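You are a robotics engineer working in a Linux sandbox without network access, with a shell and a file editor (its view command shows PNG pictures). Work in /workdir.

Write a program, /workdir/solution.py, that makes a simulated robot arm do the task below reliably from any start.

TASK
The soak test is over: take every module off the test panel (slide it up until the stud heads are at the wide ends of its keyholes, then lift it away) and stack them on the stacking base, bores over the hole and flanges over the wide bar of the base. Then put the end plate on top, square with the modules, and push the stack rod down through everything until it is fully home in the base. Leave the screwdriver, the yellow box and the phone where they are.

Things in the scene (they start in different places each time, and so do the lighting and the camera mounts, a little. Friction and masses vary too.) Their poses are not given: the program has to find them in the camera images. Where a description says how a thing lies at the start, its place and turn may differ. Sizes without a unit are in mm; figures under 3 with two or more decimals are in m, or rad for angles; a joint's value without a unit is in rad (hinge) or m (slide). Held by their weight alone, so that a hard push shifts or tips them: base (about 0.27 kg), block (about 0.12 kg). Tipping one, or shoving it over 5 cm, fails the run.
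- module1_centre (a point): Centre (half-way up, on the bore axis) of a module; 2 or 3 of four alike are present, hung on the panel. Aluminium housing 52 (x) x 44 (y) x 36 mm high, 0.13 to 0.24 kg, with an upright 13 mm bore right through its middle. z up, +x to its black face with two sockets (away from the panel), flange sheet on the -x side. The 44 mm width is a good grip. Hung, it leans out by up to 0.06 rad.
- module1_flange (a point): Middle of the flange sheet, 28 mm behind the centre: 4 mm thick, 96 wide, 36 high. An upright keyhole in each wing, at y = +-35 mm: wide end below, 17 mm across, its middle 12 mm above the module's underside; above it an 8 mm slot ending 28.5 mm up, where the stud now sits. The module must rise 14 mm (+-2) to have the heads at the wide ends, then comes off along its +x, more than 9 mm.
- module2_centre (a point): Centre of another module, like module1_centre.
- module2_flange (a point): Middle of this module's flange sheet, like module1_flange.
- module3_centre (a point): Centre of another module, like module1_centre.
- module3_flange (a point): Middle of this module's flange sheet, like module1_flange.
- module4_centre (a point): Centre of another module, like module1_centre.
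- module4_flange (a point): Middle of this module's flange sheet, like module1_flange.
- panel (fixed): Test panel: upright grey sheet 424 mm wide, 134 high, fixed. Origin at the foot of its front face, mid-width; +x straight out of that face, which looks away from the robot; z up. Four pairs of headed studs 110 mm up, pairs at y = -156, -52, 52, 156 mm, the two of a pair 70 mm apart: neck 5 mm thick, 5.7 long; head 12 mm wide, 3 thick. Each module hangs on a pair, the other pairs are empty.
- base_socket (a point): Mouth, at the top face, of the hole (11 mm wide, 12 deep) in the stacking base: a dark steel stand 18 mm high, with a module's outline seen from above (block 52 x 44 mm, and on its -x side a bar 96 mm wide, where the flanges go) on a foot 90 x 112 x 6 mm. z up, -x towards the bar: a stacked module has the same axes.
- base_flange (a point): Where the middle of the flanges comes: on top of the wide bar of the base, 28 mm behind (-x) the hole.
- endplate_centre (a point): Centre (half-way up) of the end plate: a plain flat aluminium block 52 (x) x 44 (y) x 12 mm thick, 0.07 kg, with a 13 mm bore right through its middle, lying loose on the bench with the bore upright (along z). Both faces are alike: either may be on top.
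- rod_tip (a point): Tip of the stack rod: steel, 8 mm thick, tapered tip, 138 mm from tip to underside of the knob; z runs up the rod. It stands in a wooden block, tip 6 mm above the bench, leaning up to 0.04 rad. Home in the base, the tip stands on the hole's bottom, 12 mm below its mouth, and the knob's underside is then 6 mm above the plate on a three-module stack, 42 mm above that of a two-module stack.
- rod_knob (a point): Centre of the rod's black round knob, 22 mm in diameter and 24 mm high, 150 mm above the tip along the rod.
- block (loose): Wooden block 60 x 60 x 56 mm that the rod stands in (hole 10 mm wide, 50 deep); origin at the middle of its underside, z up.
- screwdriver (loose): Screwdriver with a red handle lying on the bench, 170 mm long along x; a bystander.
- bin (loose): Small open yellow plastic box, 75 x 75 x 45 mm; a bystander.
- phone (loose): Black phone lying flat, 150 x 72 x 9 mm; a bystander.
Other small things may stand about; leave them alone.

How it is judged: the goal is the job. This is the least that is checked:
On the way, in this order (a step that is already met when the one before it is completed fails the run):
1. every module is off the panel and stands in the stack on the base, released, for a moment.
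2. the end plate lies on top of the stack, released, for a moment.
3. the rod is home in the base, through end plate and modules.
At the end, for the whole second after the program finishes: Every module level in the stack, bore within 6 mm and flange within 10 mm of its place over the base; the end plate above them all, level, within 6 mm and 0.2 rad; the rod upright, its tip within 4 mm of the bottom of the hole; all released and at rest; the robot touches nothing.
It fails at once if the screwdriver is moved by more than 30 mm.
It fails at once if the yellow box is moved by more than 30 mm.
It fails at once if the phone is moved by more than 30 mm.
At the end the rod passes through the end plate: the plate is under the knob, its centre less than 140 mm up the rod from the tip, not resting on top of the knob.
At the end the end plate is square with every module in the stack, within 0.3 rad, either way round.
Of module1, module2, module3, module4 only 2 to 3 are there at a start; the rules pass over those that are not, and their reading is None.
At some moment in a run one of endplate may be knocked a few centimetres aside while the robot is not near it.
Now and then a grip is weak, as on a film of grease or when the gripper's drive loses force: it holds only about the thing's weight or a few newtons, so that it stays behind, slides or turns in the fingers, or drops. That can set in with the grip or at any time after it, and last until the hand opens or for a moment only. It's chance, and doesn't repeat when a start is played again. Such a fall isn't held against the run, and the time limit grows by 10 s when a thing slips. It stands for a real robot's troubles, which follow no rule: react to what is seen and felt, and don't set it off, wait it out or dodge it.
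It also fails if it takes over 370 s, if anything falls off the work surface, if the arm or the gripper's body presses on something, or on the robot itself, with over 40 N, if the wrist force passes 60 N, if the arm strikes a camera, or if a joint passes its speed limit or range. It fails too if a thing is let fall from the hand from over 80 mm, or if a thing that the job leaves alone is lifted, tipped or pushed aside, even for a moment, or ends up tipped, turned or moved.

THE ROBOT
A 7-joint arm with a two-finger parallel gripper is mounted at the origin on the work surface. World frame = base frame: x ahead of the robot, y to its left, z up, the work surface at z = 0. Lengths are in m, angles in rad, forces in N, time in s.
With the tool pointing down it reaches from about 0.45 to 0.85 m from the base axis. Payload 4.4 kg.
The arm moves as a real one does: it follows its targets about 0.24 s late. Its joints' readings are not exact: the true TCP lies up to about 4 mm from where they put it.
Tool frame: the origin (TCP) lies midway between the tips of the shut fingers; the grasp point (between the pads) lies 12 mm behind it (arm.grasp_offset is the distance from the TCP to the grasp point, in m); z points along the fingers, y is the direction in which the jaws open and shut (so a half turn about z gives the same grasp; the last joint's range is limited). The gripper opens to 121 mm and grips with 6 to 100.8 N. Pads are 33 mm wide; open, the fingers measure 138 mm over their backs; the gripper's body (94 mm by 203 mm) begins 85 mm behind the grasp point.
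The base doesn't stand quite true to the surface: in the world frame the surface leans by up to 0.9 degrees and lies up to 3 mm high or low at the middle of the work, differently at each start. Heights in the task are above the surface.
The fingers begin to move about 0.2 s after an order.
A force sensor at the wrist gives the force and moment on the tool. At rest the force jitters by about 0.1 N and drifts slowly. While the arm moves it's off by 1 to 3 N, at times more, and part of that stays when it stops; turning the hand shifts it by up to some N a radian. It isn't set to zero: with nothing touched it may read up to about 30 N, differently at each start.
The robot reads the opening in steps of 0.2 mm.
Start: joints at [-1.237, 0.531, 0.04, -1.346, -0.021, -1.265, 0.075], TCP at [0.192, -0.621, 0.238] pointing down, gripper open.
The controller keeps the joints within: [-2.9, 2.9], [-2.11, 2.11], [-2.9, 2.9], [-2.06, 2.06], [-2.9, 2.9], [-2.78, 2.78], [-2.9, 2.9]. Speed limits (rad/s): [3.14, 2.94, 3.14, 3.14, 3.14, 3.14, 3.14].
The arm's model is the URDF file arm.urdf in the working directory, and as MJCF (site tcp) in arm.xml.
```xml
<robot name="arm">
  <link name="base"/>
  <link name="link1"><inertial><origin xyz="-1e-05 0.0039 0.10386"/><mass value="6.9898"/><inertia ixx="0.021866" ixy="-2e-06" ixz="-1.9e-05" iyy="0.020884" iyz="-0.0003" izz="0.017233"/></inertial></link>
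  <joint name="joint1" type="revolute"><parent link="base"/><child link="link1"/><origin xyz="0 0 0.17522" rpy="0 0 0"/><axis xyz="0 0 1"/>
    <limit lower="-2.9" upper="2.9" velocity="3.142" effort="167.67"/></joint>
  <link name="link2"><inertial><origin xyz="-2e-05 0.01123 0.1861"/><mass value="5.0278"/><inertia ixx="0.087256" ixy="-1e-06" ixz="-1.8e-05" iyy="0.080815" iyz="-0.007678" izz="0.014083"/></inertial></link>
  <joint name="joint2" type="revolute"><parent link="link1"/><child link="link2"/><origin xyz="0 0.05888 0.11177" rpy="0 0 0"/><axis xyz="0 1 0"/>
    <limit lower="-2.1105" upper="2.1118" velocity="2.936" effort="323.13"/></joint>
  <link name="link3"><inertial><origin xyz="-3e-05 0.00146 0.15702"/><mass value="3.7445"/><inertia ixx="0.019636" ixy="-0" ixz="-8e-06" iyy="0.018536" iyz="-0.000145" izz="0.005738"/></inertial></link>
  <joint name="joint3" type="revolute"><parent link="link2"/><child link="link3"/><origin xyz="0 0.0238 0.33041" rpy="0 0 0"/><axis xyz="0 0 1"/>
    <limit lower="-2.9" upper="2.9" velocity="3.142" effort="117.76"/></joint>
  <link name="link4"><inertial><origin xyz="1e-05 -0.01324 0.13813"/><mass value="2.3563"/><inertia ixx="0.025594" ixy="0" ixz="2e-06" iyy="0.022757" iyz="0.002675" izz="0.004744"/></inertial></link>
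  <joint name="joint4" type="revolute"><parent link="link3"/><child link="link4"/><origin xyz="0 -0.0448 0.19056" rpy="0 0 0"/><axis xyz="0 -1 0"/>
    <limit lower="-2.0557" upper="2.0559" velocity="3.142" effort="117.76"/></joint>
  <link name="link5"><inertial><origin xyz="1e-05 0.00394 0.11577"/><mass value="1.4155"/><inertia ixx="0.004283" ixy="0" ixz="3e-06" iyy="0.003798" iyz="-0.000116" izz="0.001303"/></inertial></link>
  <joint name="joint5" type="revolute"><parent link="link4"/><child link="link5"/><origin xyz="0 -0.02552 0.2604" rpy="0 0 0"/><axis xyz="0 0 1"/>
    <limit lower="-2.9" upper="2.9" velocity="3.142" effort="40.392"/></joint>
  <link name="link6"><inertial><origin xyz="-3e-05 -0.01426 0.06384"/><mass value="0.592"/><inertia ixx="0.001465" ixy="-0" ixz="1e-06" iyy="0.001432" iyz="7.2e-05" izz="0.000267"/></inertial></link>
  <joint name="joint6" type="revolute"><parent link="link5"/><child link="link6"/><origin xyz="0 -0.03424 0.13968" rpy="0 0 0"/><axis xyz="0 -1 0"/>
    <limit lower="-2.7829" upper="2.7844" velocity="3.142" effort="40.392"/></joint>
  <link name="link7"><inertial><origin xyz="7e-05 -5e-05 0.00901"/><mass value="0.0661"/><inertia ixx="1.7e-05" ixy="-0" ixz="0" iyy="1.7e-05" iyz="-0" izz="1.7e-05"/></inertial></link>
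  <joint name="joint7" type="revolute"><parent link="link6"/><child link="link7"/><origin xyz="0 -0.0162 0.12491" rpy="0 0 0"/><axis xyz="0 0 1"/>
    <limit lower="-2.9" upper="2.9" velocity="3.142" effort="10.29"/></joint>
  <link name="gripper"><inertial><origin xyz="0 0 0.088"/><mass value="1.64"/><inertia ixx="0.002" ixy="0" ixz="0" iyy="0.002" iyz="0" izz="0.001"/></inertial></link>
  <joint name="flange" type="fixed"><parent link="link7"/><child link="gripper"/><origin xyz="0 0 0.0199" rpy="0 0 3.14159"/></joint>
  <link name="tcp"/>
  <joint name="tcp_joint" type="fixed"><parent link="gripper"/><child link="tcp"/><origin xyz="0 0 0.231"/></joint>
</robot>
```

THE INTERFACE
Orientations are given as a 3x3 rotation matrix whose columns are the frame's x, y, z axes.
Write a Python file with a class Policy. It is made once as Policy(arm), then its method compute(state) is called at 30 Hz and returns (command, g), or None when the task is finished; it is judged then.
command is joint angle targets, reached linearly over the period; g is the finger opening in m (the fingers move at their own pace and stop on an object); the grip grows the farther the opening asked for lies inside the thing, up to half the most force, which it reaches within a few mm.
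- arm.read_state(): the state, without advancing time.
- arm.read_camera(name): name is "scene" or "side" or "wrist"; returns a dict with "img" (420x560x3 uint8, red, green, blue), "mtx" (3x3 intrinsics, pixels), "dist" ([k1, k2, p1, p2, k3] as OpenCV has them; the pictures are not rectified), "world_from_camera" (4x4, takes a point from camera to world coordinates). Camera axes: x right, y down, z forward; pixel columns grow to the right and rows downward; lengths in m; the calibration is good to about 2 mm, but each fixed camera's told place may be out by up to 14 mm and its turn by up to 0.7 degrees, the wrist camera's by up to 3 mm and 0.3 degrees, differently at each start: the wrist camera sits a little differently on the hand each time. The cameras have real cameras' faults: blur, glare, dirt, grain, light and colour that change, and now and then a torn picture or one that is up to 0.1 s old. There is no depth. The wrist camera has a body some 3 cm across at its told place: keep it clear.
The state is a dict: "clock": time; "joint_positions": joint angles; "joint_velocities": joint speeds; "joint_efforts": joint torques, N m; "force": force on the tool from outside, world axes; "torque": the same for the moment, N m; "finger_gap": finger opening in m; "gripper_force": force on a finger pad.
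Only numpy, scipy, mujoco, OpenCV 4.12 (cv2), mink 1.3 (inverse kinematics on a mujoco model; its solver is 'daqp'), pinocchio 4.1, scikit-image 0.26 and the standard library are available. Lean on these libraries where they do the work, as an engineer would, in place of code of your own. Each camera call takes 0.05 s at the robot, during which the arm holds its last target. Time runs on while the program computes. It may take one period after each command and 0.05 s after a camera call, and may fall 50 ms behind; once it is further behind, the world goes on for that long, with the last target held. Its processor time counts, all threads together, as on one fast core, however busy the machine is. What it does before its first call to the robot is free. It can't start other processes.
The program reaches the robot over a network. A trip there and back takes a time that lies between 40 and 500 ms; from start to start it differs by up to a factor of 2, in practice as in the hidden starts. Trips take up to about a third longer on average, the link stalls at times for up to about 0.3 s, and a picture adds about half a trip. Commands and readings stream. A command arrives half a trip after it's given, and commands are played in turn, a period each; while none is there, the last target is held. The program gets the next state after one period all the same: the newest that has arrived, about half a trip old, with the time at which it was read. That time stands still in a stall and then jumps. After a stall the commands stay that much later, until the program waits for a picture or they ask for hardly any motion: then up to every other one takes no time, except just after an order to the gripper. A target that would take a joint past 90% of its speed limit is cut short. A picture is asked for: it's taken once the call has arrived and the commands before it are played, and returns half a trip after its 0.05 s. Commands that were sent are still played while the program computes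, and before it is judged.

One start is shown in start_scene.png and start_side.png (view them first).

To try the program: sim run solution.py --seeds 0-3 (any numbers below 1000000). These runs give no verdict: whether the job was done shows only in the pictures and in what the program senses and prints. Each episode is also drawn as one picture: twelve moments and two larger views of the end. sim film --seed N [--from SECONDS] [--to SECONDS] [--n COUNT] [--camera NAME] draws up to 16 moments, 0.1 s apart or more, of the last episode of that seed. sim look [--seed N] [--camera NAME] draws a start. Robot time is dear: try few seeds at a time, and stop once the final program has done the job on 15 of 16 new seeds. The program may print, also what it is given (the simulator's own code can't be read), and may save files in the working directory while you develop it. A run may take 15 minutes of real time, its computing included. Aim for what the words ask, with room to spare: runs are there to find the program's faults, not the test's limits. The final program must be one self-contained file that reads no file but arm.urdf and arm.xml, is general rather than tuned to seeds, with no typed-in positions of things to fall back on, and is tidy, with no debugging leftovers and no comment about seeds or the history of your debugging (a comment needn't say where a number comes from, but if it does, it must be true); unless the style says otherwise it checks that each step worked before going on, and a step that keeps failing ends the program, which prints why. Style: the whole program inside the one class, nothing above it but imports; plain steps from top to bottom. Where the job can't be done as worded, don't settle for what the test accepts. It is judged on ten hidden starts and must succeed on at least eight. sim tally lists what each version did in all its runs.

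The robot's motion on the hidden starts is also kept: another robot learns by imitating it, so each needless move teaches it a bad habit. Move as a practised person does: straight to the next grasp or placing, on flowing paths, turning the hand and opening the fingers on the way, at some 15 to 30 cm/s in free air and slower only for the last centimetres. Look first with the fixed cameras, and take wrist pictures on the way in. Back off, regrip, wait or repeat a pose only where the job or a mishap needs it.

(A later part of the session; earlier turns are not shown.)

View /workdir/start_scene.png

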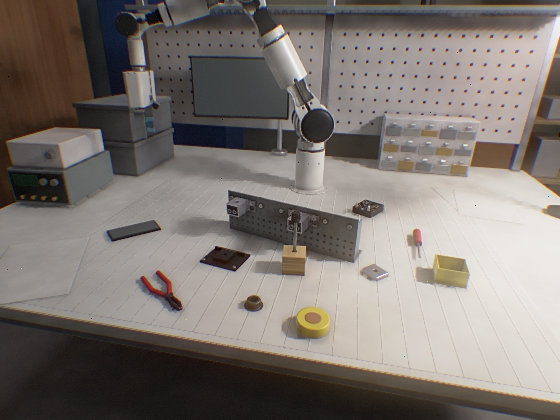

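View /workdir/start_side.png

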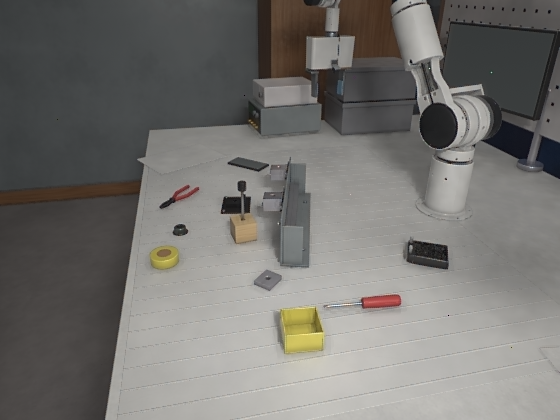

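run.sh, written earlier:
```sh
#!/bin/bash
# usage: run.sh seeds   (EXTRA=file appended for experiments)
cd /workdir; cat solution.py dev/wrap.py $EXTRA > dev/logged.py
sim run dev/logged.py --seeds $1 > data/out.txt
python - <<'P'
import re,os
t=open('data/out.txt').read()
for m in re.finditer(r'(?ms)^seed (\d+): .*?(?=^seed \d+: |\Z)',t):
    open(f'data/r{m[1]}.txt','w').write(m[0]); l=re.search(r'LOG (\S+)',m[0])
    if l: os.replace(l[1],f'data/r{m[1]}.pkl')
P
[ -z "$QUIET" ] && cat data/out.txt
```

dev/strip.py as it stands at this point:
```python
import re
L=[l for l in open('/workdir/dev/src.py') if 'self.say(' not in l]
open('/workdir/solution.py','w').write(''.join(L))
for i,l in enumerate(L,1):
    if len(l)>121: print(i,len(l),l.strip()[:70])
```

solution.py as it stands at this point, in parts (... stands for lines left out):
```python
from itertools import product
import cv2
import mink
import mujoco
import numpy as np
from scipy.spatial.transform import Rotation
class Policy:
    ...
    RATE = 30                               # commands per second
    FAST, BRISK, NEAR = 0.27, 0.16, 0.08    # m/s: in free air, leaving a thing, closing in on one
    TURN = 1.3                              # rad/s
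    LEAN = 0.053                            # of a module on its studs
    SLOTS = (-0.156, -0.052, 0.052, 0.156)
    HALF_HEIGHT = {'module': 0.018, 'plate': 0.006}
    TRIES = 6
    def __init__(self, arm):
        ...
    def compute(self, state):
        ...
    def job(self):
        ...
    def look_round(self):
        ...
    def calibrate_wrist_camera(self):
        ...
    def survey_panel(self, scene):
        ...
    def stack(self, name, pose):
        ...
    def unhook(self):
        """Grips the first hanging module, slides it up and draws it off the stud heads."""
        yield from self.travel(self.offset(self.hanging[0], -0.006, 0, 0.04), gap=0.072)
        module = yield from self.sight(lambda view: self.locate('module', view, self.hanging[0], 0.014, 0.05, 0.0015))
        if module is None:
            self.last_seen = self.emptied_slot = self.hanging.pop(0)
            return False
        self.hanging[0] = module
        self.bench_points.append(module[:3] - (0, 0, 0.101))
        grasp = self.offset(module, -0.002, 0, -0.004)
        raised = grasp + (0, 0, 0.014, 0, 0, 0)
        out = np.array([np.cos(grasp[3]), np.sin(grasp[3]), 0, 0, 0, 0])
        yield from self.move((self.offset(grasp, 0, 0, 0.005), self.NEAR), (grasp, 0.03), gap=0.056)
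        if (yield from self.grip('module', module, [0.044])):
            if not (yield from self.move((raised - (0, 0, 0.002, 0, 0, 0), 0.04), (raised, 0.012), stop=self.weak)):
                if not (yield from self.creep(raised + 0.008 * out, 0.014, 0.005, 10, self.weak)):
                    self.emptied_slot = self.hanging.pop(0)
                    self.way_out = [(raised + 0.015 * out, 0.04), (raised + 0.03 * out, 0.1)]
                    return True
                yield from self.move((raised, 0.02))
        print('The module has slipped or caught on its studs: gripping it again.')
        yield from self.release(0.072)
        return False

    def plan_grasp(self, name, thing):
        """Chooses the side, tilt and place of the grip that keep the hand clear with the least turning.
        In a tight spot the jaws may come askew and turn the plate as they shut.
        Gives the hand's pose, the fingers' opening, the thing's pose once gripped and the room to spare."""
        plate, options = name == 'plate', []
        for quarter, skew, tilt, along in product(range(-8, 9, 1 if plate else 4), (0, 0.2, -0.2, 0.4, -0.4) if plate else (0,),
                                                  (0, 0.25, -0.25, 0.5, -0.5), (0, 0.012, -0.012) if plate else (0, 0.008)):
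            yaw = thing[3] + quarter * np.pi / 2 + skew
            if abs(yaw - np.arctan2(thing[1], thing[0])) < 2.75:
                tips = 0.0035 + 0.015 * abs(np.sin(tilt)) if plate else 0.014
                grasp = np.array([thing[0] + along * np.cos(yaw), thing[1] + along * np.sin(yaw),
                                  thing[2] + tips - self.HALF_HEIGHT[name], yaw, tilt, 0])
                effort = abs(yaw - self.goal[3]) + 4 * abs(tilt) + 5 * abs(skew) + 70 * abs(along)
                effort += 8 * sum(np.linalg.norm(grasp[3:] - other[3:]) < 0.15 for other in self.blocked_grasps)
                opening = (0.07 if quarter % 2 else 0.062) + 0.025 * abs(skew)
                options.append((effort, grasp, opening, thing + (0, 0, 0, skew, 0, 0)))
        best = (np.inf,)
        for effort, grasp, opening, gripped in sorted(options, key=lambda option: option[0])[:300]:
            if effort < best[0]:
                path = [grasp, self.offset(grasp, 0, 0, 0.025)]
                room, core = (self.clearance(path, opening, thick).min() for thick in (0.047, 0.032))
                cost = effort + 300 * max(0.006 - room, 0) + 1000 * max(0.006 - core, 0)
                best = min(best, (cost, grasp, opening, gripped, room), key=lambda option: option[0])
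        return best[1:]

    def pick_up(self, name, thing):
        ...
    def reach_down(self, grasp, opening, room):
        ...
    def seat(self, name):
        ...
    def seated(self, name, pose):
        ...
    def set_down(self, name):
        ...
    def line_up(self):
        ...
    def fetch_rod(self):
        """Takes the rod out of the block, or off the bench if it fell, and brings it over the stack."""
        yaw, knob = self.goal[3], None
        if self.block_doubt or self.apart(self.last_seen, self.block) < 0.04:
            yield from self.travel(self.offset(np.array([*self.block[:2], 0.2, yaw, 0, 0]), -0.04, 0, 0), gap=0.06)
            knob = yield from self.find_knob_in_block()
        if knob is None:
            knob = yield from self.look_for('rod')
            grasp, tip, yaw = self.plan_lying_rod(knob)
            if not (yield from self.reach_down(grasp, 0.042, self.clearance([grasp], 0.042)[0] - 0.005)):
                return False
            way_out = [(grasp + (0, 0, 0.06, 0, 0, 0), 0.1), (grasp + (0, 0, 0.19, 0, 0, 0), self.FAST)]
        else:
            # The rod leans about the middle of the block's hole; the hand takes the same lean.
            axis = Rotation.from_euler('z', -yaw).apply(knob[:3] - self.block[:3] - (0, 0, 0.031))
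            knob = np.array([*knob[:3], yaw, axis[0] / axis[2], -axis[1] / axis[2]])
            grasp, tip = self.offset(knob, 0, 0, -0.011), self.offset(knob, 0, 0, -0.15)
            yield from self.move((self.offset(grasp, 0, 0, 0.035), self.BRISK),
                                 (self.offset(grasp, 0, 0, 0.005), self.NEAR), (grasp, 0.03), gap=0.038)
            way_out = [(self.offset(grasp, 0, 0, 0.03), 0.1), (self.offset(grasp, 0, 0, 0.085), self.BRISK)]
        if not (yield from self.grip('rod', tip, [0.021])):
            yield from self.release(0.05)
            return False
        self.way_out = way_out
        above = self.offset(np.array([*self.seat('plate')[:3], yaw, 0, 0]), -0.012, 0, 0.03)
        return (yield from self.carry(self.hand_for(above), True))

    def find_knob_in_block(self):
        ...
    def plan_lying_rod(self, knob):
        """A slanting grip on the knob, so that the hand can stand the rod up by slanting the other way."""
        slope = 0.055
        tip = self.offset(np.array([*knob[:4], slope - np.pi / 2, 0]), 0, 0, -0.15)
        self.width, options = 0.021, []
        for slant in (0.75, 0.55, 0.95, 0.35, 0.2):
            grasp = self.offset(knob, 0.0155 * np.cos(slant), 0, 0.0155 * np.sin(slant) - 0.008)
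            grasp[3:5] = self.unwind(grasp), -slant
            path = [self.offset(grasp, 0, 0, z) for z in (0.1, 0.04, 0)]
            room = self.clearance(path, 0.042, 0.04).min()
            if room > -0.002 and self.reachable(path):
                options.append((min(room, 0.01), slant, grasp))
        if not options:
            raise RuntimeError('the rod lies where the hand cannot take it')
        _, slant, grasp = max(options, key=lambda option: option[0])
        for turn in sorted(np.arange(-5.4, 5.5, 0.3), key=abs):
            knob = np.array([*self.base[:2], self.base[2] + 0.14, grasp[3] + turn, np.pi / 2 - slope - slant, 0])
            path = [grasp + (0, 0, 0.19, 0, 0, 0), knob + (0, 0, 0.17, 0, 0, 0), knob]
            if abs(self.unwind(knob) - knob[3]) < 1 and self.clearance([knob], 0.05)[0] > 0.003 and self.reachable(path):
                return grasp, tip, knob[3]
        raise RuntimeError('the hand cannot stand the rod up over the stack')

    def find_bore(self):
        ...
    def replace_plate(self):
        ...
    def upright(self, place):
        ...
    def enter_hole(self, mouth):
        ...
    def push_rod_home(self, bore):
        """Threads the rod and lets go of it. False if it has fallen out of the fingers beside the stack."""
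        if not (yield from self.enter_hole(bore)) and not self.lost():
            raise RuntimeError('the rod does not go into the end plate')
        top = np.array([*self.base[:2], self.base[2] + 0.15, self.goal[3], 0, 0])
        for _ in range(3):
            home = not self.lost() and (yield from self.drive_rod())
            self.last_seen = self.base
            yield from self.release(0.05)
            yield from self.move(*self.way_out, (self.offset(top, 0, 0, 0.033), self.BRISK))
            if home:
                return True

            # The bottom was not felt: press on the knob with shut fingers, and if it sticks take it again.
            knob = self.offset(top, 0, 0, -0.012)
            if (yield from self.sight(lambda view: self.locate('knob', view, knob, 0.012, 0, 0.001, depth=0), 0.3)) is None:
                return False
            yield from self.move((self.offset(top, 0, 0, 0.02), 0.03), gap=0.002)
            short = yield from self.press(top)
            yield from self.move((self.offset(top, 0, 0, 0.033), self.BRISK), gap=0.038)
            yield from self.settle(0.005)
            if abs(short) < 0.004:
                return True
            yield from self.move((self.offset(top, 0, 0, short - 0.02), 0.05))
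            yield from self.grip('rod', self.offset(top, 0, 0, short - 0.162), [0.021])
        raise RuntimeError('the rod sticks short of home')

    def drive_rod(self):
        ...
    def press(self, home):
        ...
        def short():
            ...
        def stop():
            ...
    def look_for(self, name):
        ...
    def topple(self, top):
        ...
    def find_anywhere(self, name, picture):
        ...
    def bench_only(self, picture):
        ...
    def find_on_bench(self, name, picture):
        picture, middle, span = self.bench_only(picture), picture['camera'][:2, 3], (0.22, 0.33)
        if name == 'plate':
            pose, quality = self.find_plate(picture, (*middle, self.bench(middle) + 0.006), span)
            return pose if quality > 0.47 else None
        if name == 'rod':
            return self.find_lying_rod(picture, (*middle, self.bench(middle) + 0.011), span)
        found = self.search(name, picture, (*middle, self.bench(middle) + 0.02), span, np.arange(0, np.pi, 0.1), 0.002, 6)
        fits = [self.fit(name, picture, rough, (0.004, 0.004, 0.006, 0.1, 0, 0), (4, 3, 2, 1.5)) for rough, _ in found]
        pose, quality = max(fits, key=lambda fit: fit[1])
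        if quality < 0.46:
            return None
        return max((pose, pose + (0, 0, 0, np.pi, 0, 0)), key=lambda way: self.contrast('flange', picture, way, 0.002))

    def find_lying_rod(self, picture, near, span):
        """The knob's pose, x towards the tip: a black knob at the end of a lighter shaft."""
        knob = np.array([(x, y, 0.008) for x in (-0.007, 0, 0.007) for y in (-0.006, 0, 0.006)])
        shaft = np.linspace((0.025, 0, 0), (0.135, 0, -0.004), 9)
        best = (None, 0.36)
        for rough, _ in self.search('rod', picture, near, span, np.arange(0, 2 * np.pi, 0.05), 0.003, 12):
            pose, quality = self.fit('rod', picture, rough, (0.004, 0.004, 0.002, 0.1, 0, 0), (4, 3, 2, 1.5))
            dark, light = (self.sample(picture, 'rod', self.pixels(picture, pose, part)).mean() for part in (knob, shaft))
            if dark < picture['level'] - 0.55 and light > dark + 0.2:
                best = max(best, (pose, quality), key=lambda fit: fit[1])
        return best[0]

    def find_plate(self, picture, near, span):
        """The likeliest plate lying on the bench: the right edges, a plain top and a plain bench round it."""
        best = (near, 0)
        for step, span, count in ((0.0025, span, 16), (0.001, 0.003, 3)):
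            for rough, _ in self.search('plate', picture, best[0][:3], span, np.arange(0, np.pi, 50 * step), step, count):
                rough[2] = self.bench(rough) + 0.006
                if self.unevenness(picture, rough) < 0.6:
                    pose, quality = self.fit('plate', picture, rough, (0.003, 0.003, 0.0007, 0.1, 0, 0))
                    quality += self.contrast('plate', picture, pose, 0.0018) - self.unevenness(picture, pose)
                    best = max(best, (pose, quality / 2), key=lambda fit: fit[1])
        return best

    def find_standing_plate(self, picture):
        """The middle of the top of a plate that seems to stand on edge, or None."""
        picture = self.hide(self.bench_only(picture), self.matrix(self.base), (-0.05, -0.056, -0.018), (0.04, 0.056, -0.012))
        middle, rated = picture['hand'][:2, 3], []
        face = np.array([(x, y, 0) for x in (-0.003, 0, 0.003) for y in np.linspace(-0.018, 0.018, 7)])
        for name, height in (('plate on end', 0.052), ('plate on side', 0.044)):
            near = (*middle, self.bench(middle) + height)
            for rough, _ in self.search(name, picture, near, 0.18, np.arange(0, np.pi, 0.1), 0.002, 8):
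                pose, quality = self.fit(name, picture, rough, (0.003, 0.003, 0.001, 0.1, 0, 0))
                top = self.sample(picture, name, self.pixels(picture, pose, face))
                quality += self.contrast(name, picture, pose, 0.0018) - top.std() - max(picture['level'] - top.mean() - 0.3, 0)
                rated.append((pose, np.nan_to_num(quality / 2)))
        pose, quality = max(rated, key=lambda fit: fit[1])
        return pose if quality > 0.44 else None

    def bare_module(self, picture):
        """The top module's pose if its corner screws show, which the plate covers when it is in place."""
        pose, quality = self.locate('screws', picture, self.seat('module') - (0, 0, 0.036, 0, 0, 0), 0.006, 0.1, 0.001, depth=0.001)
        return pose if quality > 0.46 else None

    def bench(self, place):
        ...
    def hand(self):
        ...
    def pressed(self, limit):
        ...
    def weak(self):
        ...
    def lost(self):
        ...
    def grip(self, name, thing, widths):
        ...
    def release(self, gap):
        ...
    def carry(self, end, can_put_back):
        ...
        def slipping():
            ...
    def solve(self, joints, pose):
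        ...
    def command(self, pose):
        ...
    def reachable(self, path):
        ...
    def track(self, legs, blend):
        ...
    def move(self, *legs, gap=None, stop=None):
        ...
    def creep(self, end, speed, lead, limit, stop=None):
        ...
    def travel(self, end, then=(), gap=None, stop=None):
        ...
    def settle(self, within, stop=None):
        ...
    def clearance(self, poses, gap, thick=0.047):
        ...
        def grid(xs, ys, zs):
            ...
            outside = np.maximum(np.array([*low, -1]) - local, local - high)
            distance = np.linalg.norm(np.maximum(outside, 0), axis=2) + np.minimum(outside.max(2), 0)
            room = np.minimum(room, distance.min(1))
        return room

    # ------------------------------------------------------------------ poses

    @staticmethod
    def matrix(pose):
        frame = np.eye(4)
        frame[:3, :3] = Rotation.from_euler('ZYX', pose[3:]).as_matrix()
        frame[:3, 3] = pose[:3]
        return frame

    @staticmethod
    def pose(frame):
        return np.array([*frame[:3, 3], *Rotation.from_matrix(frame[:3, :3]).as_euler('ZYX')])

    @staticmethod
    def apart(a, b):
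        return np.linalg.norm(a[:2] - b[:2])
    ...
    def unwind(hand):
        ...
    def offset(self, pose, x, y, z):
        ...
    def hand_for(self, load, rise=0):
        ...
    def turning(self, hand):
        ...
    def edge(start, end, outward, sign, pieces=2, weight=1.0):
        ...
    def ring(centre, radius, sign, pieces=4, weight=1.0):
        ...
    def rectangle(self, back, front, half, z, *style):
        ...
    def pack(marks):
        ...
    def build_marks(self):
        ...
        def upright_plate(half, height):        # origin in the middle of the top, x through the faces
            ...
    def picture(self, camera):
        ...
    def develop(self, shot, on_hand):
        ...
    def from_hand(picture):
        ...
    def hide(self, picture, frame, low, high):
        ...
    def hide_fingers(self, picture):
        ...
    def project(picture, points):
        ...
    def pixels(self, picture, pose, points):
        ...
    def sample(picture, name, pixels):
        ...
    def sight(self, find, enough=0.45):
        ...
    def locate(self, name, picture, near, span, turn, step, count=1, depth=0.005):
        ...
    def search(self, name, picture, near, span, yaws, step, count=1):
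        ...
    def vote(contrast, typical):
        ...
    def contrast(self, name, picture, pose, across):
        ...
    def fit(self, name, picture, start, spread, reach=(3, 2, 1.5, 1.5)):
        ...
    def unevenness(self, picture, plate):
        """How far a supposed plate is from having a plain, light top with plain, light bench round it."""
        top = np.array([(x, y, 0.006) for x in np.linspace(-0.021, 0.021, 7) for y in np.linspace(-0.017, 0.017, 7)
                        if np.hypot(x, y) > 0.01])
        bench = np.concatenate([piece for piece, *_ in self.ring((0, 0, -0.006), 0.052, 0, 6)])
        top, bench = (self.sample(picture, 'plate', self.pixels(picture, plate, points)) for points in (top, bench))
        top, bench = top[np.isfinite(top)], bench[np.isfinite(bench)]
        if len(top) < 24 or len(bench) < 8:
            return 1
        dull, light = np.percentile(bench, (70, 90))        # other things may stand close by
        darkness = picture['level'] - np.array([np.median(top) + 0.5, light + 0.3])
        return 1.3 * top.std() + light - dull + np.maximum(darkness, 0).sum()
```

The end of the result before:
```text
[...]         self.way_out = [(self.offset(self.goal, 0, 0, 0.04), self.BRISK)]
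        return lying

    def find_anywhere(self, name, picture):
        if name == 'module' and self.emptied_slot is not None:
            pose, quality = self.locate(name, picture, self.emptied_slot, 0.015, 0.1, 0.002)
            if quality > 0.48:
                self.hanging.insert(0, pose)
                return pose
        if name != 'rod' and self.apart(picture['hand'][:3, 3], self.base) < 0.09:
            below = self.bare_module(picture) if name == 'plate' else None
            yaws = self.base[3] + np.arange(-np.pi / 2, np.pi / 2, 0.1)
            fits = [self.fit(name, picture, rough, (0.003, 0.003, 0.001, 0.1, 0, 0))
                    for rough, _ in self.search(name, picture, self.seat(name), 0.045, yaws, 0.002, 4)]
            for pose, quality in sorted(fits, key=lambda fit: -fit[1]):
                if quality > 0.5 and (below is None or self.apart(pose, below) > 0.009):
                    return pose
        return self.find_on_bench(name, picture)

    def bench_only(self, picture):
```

```bash
cd /workdir && grep -h "on stack" data/r21.txt data/r24.txt data/r22.txt | sort -k10 | awk '{print $NF}' | sort -n | tail -3; python - <<'E'
s=open('dev/src.py').read()
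def rep(a,b):
    global s
    assert s.count(a)==1,(s.count(a),a); s=s.replace(a,b)
rep("""        if (yield from self.grip('module', module, [0.044])):
            if not (yield from self.move((raised - (0, 0, 0.002, 0, 0, 0), 0.04), (raised, 0.012), stop=self.weak)):
                if not (yield from self.creep(raised + 0.008 * out, 0.014, 0.005, 10, self.weak)):
                    self.emptied_slot = self.hanging.pop(0)
                    self.way_out = [(raised + 0.015 * out, 0.04), (raised + 0.03 * out, 0.1)]
                    return True
                self.say('JAM or weak', self.state['gripper_force'])
                yield from self.move((raised, 0.02))
""","""        if (yield from self.grip('module', module, [0.044])):
            if not (yield from self.move((raised - (0, 0, 0.002, 0, 0, 0), 0.04), (raised, 0.012), stop=self.weak)):
                if not (yield from self.creep(raised + 0.008 * out, 0.014, 0.005, 10, self.weak)):
                    self.emptied_slot = self.hanging.pop(0)
                    self.way_out = [(raised + 0.015 * out, 0.04), (raised + 0.03 * out, 0.1)]
                    return True
                self.say('JAM or weak', self.state['gripper_force'])
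                yield from self.move((raised, 0.02))
            yield from self.creep(grasp, 0.014, 0.005, 6)       # hang it back before letting go
""")
rep("self.apart(self.last_seen, self.block) < 0.04","self.apart(self.last_seen, self.block) < 0.08")
rep("""        for quarter, skew, tilt, along in product(range(-8, 9, 1 if plate else 4), (0, 0.2, -0.2, 0.4, -0.4) if plate else (0,),
                                                  (0, 0.25, -0.25, 0.5, -0.5), (0, 0.012, -0.012) if plate else (0, 0.008)):
""","""        quarters = range(-8, 9, 1 if plate else 4)
        skews, shifts = ((0, 0.2, -0.2, 0.4, -0.4), (0, 0.012, -0.012)) if plate else ((0,), (0, 0.008))
        for quarter, skew, tilt, along in product(quarters, skews, (0, 0.25, -0.25, 0.5, -0.5), shifts):
""")
rep("""            if abs(self.unwind(knob) - knob[3]) < 1 and self.clearance([knob], 0.05)[0] > 0.003 and self.reachable(path):
""","""            clear = self.clearance([knob], 0.05)[0] > 0.003
            if clear and abs(self.unwind(knob) - knob[3]) < 1 and self.reachable(path):
""")
rep("""            knob = self.offset(top, 0, 0, -0.012)
            if (yield from self.sight(lambda view: self.locate('knob', view, knob, 0.012, 0, 0.001, depth=0), 0.3)) is None:
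                return False
""","""            knob = yield from self.sight(
                lambda view: self.locate('knob', view, self.offset(top, 0, 0, -0.012), 0.012, 0, 0.001, depth=0), 0.3)
            if knob is None:
                return False
""")
rep("""        found = self.search(name, picture, (*middle, self.bench(middle) + 0.02), span, np.arange(0, np.pi, 0.1), 0.002, 6)
""","""        near = (*middle, self.bench(middle) + 0.02)
        found = self.search(name, picture, near, span, np.arange(0, np.pi, 0.1), 0.002, 6)
""")
rep("dark, light = (self.sample(picture, 'rod', self.pixels(picture, pose, part)).mean() for part in (knob, shaft))","dark, light = (self.brightness(picture, pose, part).mean() for part in (knob, shaft))")
rep("top = self.sample(picture, name, self.pixels(picture, pose, face))","top = self.brightness(picture, pose, face)")
rep("(self.sample(picture, 'plate', self.pixels(picture, plate, points)) for points in (top, bench))","(self.brightness(picture, plate, points) for points in (top, bench))")
rep("""    @staticmethod
    def sample(""","""    def brightness(self, picture, pose, points):
        return self.sample(picture, 'plate', self.pixels(picture, pose, points))

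    @staticmethod
    def sample(""")
rep("""            for rough, _ in self.search('plate', picture, best[0][:3], span, np.arange(0, np.pi, 50 * step), step, count):
""","""            yaws = np.arange(0, np.pi, 50 * step)
            for rough, _ in self.search('plate', picture, best[0][:3], span, yaws, step, count):
""")
rep("""        picture = self.hide(self.bench_only(picture), self.matrix(self.base), (-0.05, -0.056, -0.018), (0.04, 0.056, -0.012))
""","""        foot = (-0.05, -0.056, -0.018), (0.04, 0.056, -0.012)
        picture = self.hide(self.bench_only(picture), self.matrix(self.base), *foot)
""")
rep("""                quality += self.contrast(name, picture, pose, 0.0018) - top.std() - max(picture['level'] - top.mean() - 0.3, 0)
""","""                darkness = max(picture['level'] - top.mean() - 0.3, 0)
                quality += self.contrast(name, picture, pose, 0.0018) - top.std() - darkness
""")
rep("""        pose, quality = self.locate('screws', picture, self.seat('module') - (0, 0, 0.036, 0, 0, 0), 0.006, 0.1, 0.001, depth=0.001)
""","""        module = self.offset(self.seat('module'), 0, 0, -0.036)
        pose, quality = self.locate('screws', picture, module, 0.006, 0.1, 0.001, depth=0.001)
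""")
open('dev/src.py','w').write(s)
E
python dev/strip.py
cat > dev/inj2.py <<'E'

_Q = Policy
class Policy(_Q):
    def job(s):
        s.commanded.update(s.state['joint_positions']); s.goal, s.gap = s.hand(), s.state['finger_gap']
        scene = s.look_round(); s.calibrate_wrist_camera(); yield from s.survey_panel(scene)
        s.bench_points = [m[:3]-(0,0,.101) for m in s.hanging]
        orig = s.plan_grasp
        def pg(name, thing):
            yaw = min((thing[3]+k*np.pi/2 for k in range(-4,5)), key=lambda y: abs(y))
            g = s.offset(np.array([*thing[:3], yaw, 0, 0]), 0.01, 0, 0.009); g[4] = 0.65
            return g, 0.072, thing, 0.01
        s.plan_grasp = pg
        ok = yield from s.pick_up('plate', s.plate); s.plan_grasp = orig
        g = s.goal.copy(); s.say('got', ok)
        up = g + (0,0,.06,0,0,0); v = up.copy(); v[4] = 0.65 - np.pi/2
        yield from s.move((up, .1), (v, .1)); yield from s.settle(.002)
        yield from s.move((v - (0,0,.025,0,0,0), .05)); yield from s.settle(.002)
        t = yield from s.creep(v - (0,0,.07,0,0,0), .01, .004, 3); s.say('stood', t, s.goal)
        yield from s.release(.08)
        yield from s.move(*s.way_out, (s.goal+(0,0,.2,0,0,0), .2))
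        s.last_seen = g + (0.03,0.05,0,0,0,0)
        yield from s.stack('plate', None); s.say('OK')
E
EXTRA=dev/inj2.py QUIET=1 dev/run.sh 30,14; cut -c1-190 data/out.txt | grep -v -E "held|fingers|scene \[|on stack|screws|touch|module \[|base \[|from above"
```

```text
0.3748
0.3873
0.4506
seed 30: ran (34.2 s, 0.23 s of it while the program computed)
  peaks (forces smoothed over 0.04 s; joint_speed as a share of its limit): {'wrist_N': 30.71, 'joint_speed': 0.89}
  printed:
    3.9 slots [0.2847 0.6467 0.671  0.7307]
    3.9   on bench? [ 0.6351 -0.2283  0.003   2.9387  0.      0.    ] 0.6761
    6.7   sight 0.5676
    6.7 loose [ 0.6274 -0.2281  0.0047  2.9278  0.      0.    ] [-0.0077  0.0001 -0.     -0.0109  0.     -0.    ]
    9.5 grip 0.0434 43.4329
    9.5 got True
    18.5 stood True [ 0.6372 -0.2303  0.0291 -0.2138 -0.9208  0.    ]
    Looking for the plate.
    22.5   on bench? [ 0.6671 -0.2521  0.005   2.8499 -0.      0.    ] 0.6373
    22.5 grasp 0.3359 [ 0.6671 -0.2521  0.0025 -0.2917  0.      0.    ] 0.062 0.1349
    24.6   sight 0.5442
    24.6 loose [ 0.6651 -0.2512  0.0053  2.8639  0.      0.    ] [-0.0019  0.001   0.0003  0.014   0.     -0.    ]
    24.6 grasp 0.014 [ 0.6651 -0.2512  0.0028 -0.2777  0.      0.    ] 0.062 0.1348
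    27.1 grip 0.0437 50.9438
    32.4 placed [ 0.002  -0.0001 -0.0001  0.0034  0.      0.    ] 0.6341
    32.4 OK
    LOG data/t436367144.pkl
seed 14: ran (51.2 s, 1.26 s of it while the program computed)
  peaks (forces smoothed over 0.04 s; joint_speed as a share of its limit): {'wrist_N': 27.22, 'joint_speed': 0.89}
  printed:
    4.3 slots [0.6214 0.2445 0.6746 0.6845]
    4.3   on bench? [0.6566 0.1119 0.0044 0.9961 0.     0.    ] 0.3202
    4.3 scene plate [0.678 0.126 0.006 0.26  0.    0.   ] 0.4937
    7.1   sight 0.6022
    7.1 loose [ 0.6817  0.1273  0.0022  0.4016  0.     -0.    ] [ 0.0037  0.0013  0.0006  0.1416  0.     -0.    ]
    10.1 grip 0.0436 49.8176
    10.1 got True
    18.1 stood True [ 0.6909  0.1312  0.0286  0.4016 -0.9208  0.    ]
    Looking for the plate.
    22.2   on bench? [ 0.7171  0.0599  0.0024  0.9463  0.     -0.    ] 0.2562
    22.2   standing? [ 0.7277  0.082   0.0469  0.3962 -0.     -0.    ] 0.4746
    24.1   on bench? [ 0.8282 -0.0208  0.0029  0.0897 -0.     -0.    ] 0.2759
    24.1   standing? [ 0.7281  0.085   0.0394  0.4113 -0.     -0.    ] 0.6173
    24.1 TOPPLE [ 0.7281  0.085   0.0394  0.4113 -0.     -0.    ] [ 0.7598  0.0988  0.0254  0.4113 -0.     -0.    ] [ 0.7286  0.0852  0.0254  0.4113 -0.     -0.    ]
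    27.8 grasp 0.0 [ 0.6961  0.071  -0.0003  0.4113  0.      0.    ] 0.062 0.0813
    29.2   sight 0.2423
    29.2   sight 0.2348
    29.2   sight 0.2658
    Looking for the plate.
    32.3   on bench? [ 0.7015  0.0582  0.0024  0.9823 -0.     -0.    ] 0.2522
    32.3   standing? [0.7094 0.0774 0.0484 0.3938 0.     0.    ] 0.5335
    34.2   on bench? [0.7013 0.0704 0.0022 1.9723 0.     0.    ] 0.298
    34.2   standing? [ 0.7001  0.0692  0.049   0.6379 -0.      0.    ] 0.3437
    36.4   on bench? [ 0.6404  0.4    -0.0023  0.2014  0.     -0.    ] 0.3561
    36.4   standing? [ 0.7119  0.0745  0.0468  0.4211 -0.     -0.    ] 0.5167
    36.4 TOPPLE [ 0.7119  0.0745  0.0468  0.4211 -0.     -0.    ] [ 0.7434  0.0886  0.0328  0.4211 -0.     -0.    ] [ 0.7123  0.0748  0.0328  0.4211 -0.     -0.    ]
    39.9 grasp 0.0 [ 0.6799  0.0602 -0.      0.4211  0.      0.    ] 0.062 0.0674
    41.4   sight 0.6066
    41.4 loose [ 0.6782  0.064   0.003   0.4161  0.     -0.    ] [-0.0018  0.0038  0.0005 -0.005   0.      0.    ]
    41.4 grasp 0.005 [0.6782 0.064  0.0005 0.4161 0.     0.    ] 0.062 0.0706
    43.9 grip 0.0437 51.0281
    49.2 placed [ 0.0014 -0.0009 -0.0007  0.0163 -0.     -0.    ] 0.5091
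    49.2 OK
    LOG data/t183734336.pkl
seed 14 drawn, picture: /workdir/pics/film_41_14.png
seed 30 drawn, picture: /workdir/pics/film_41_30.png
2 run
```

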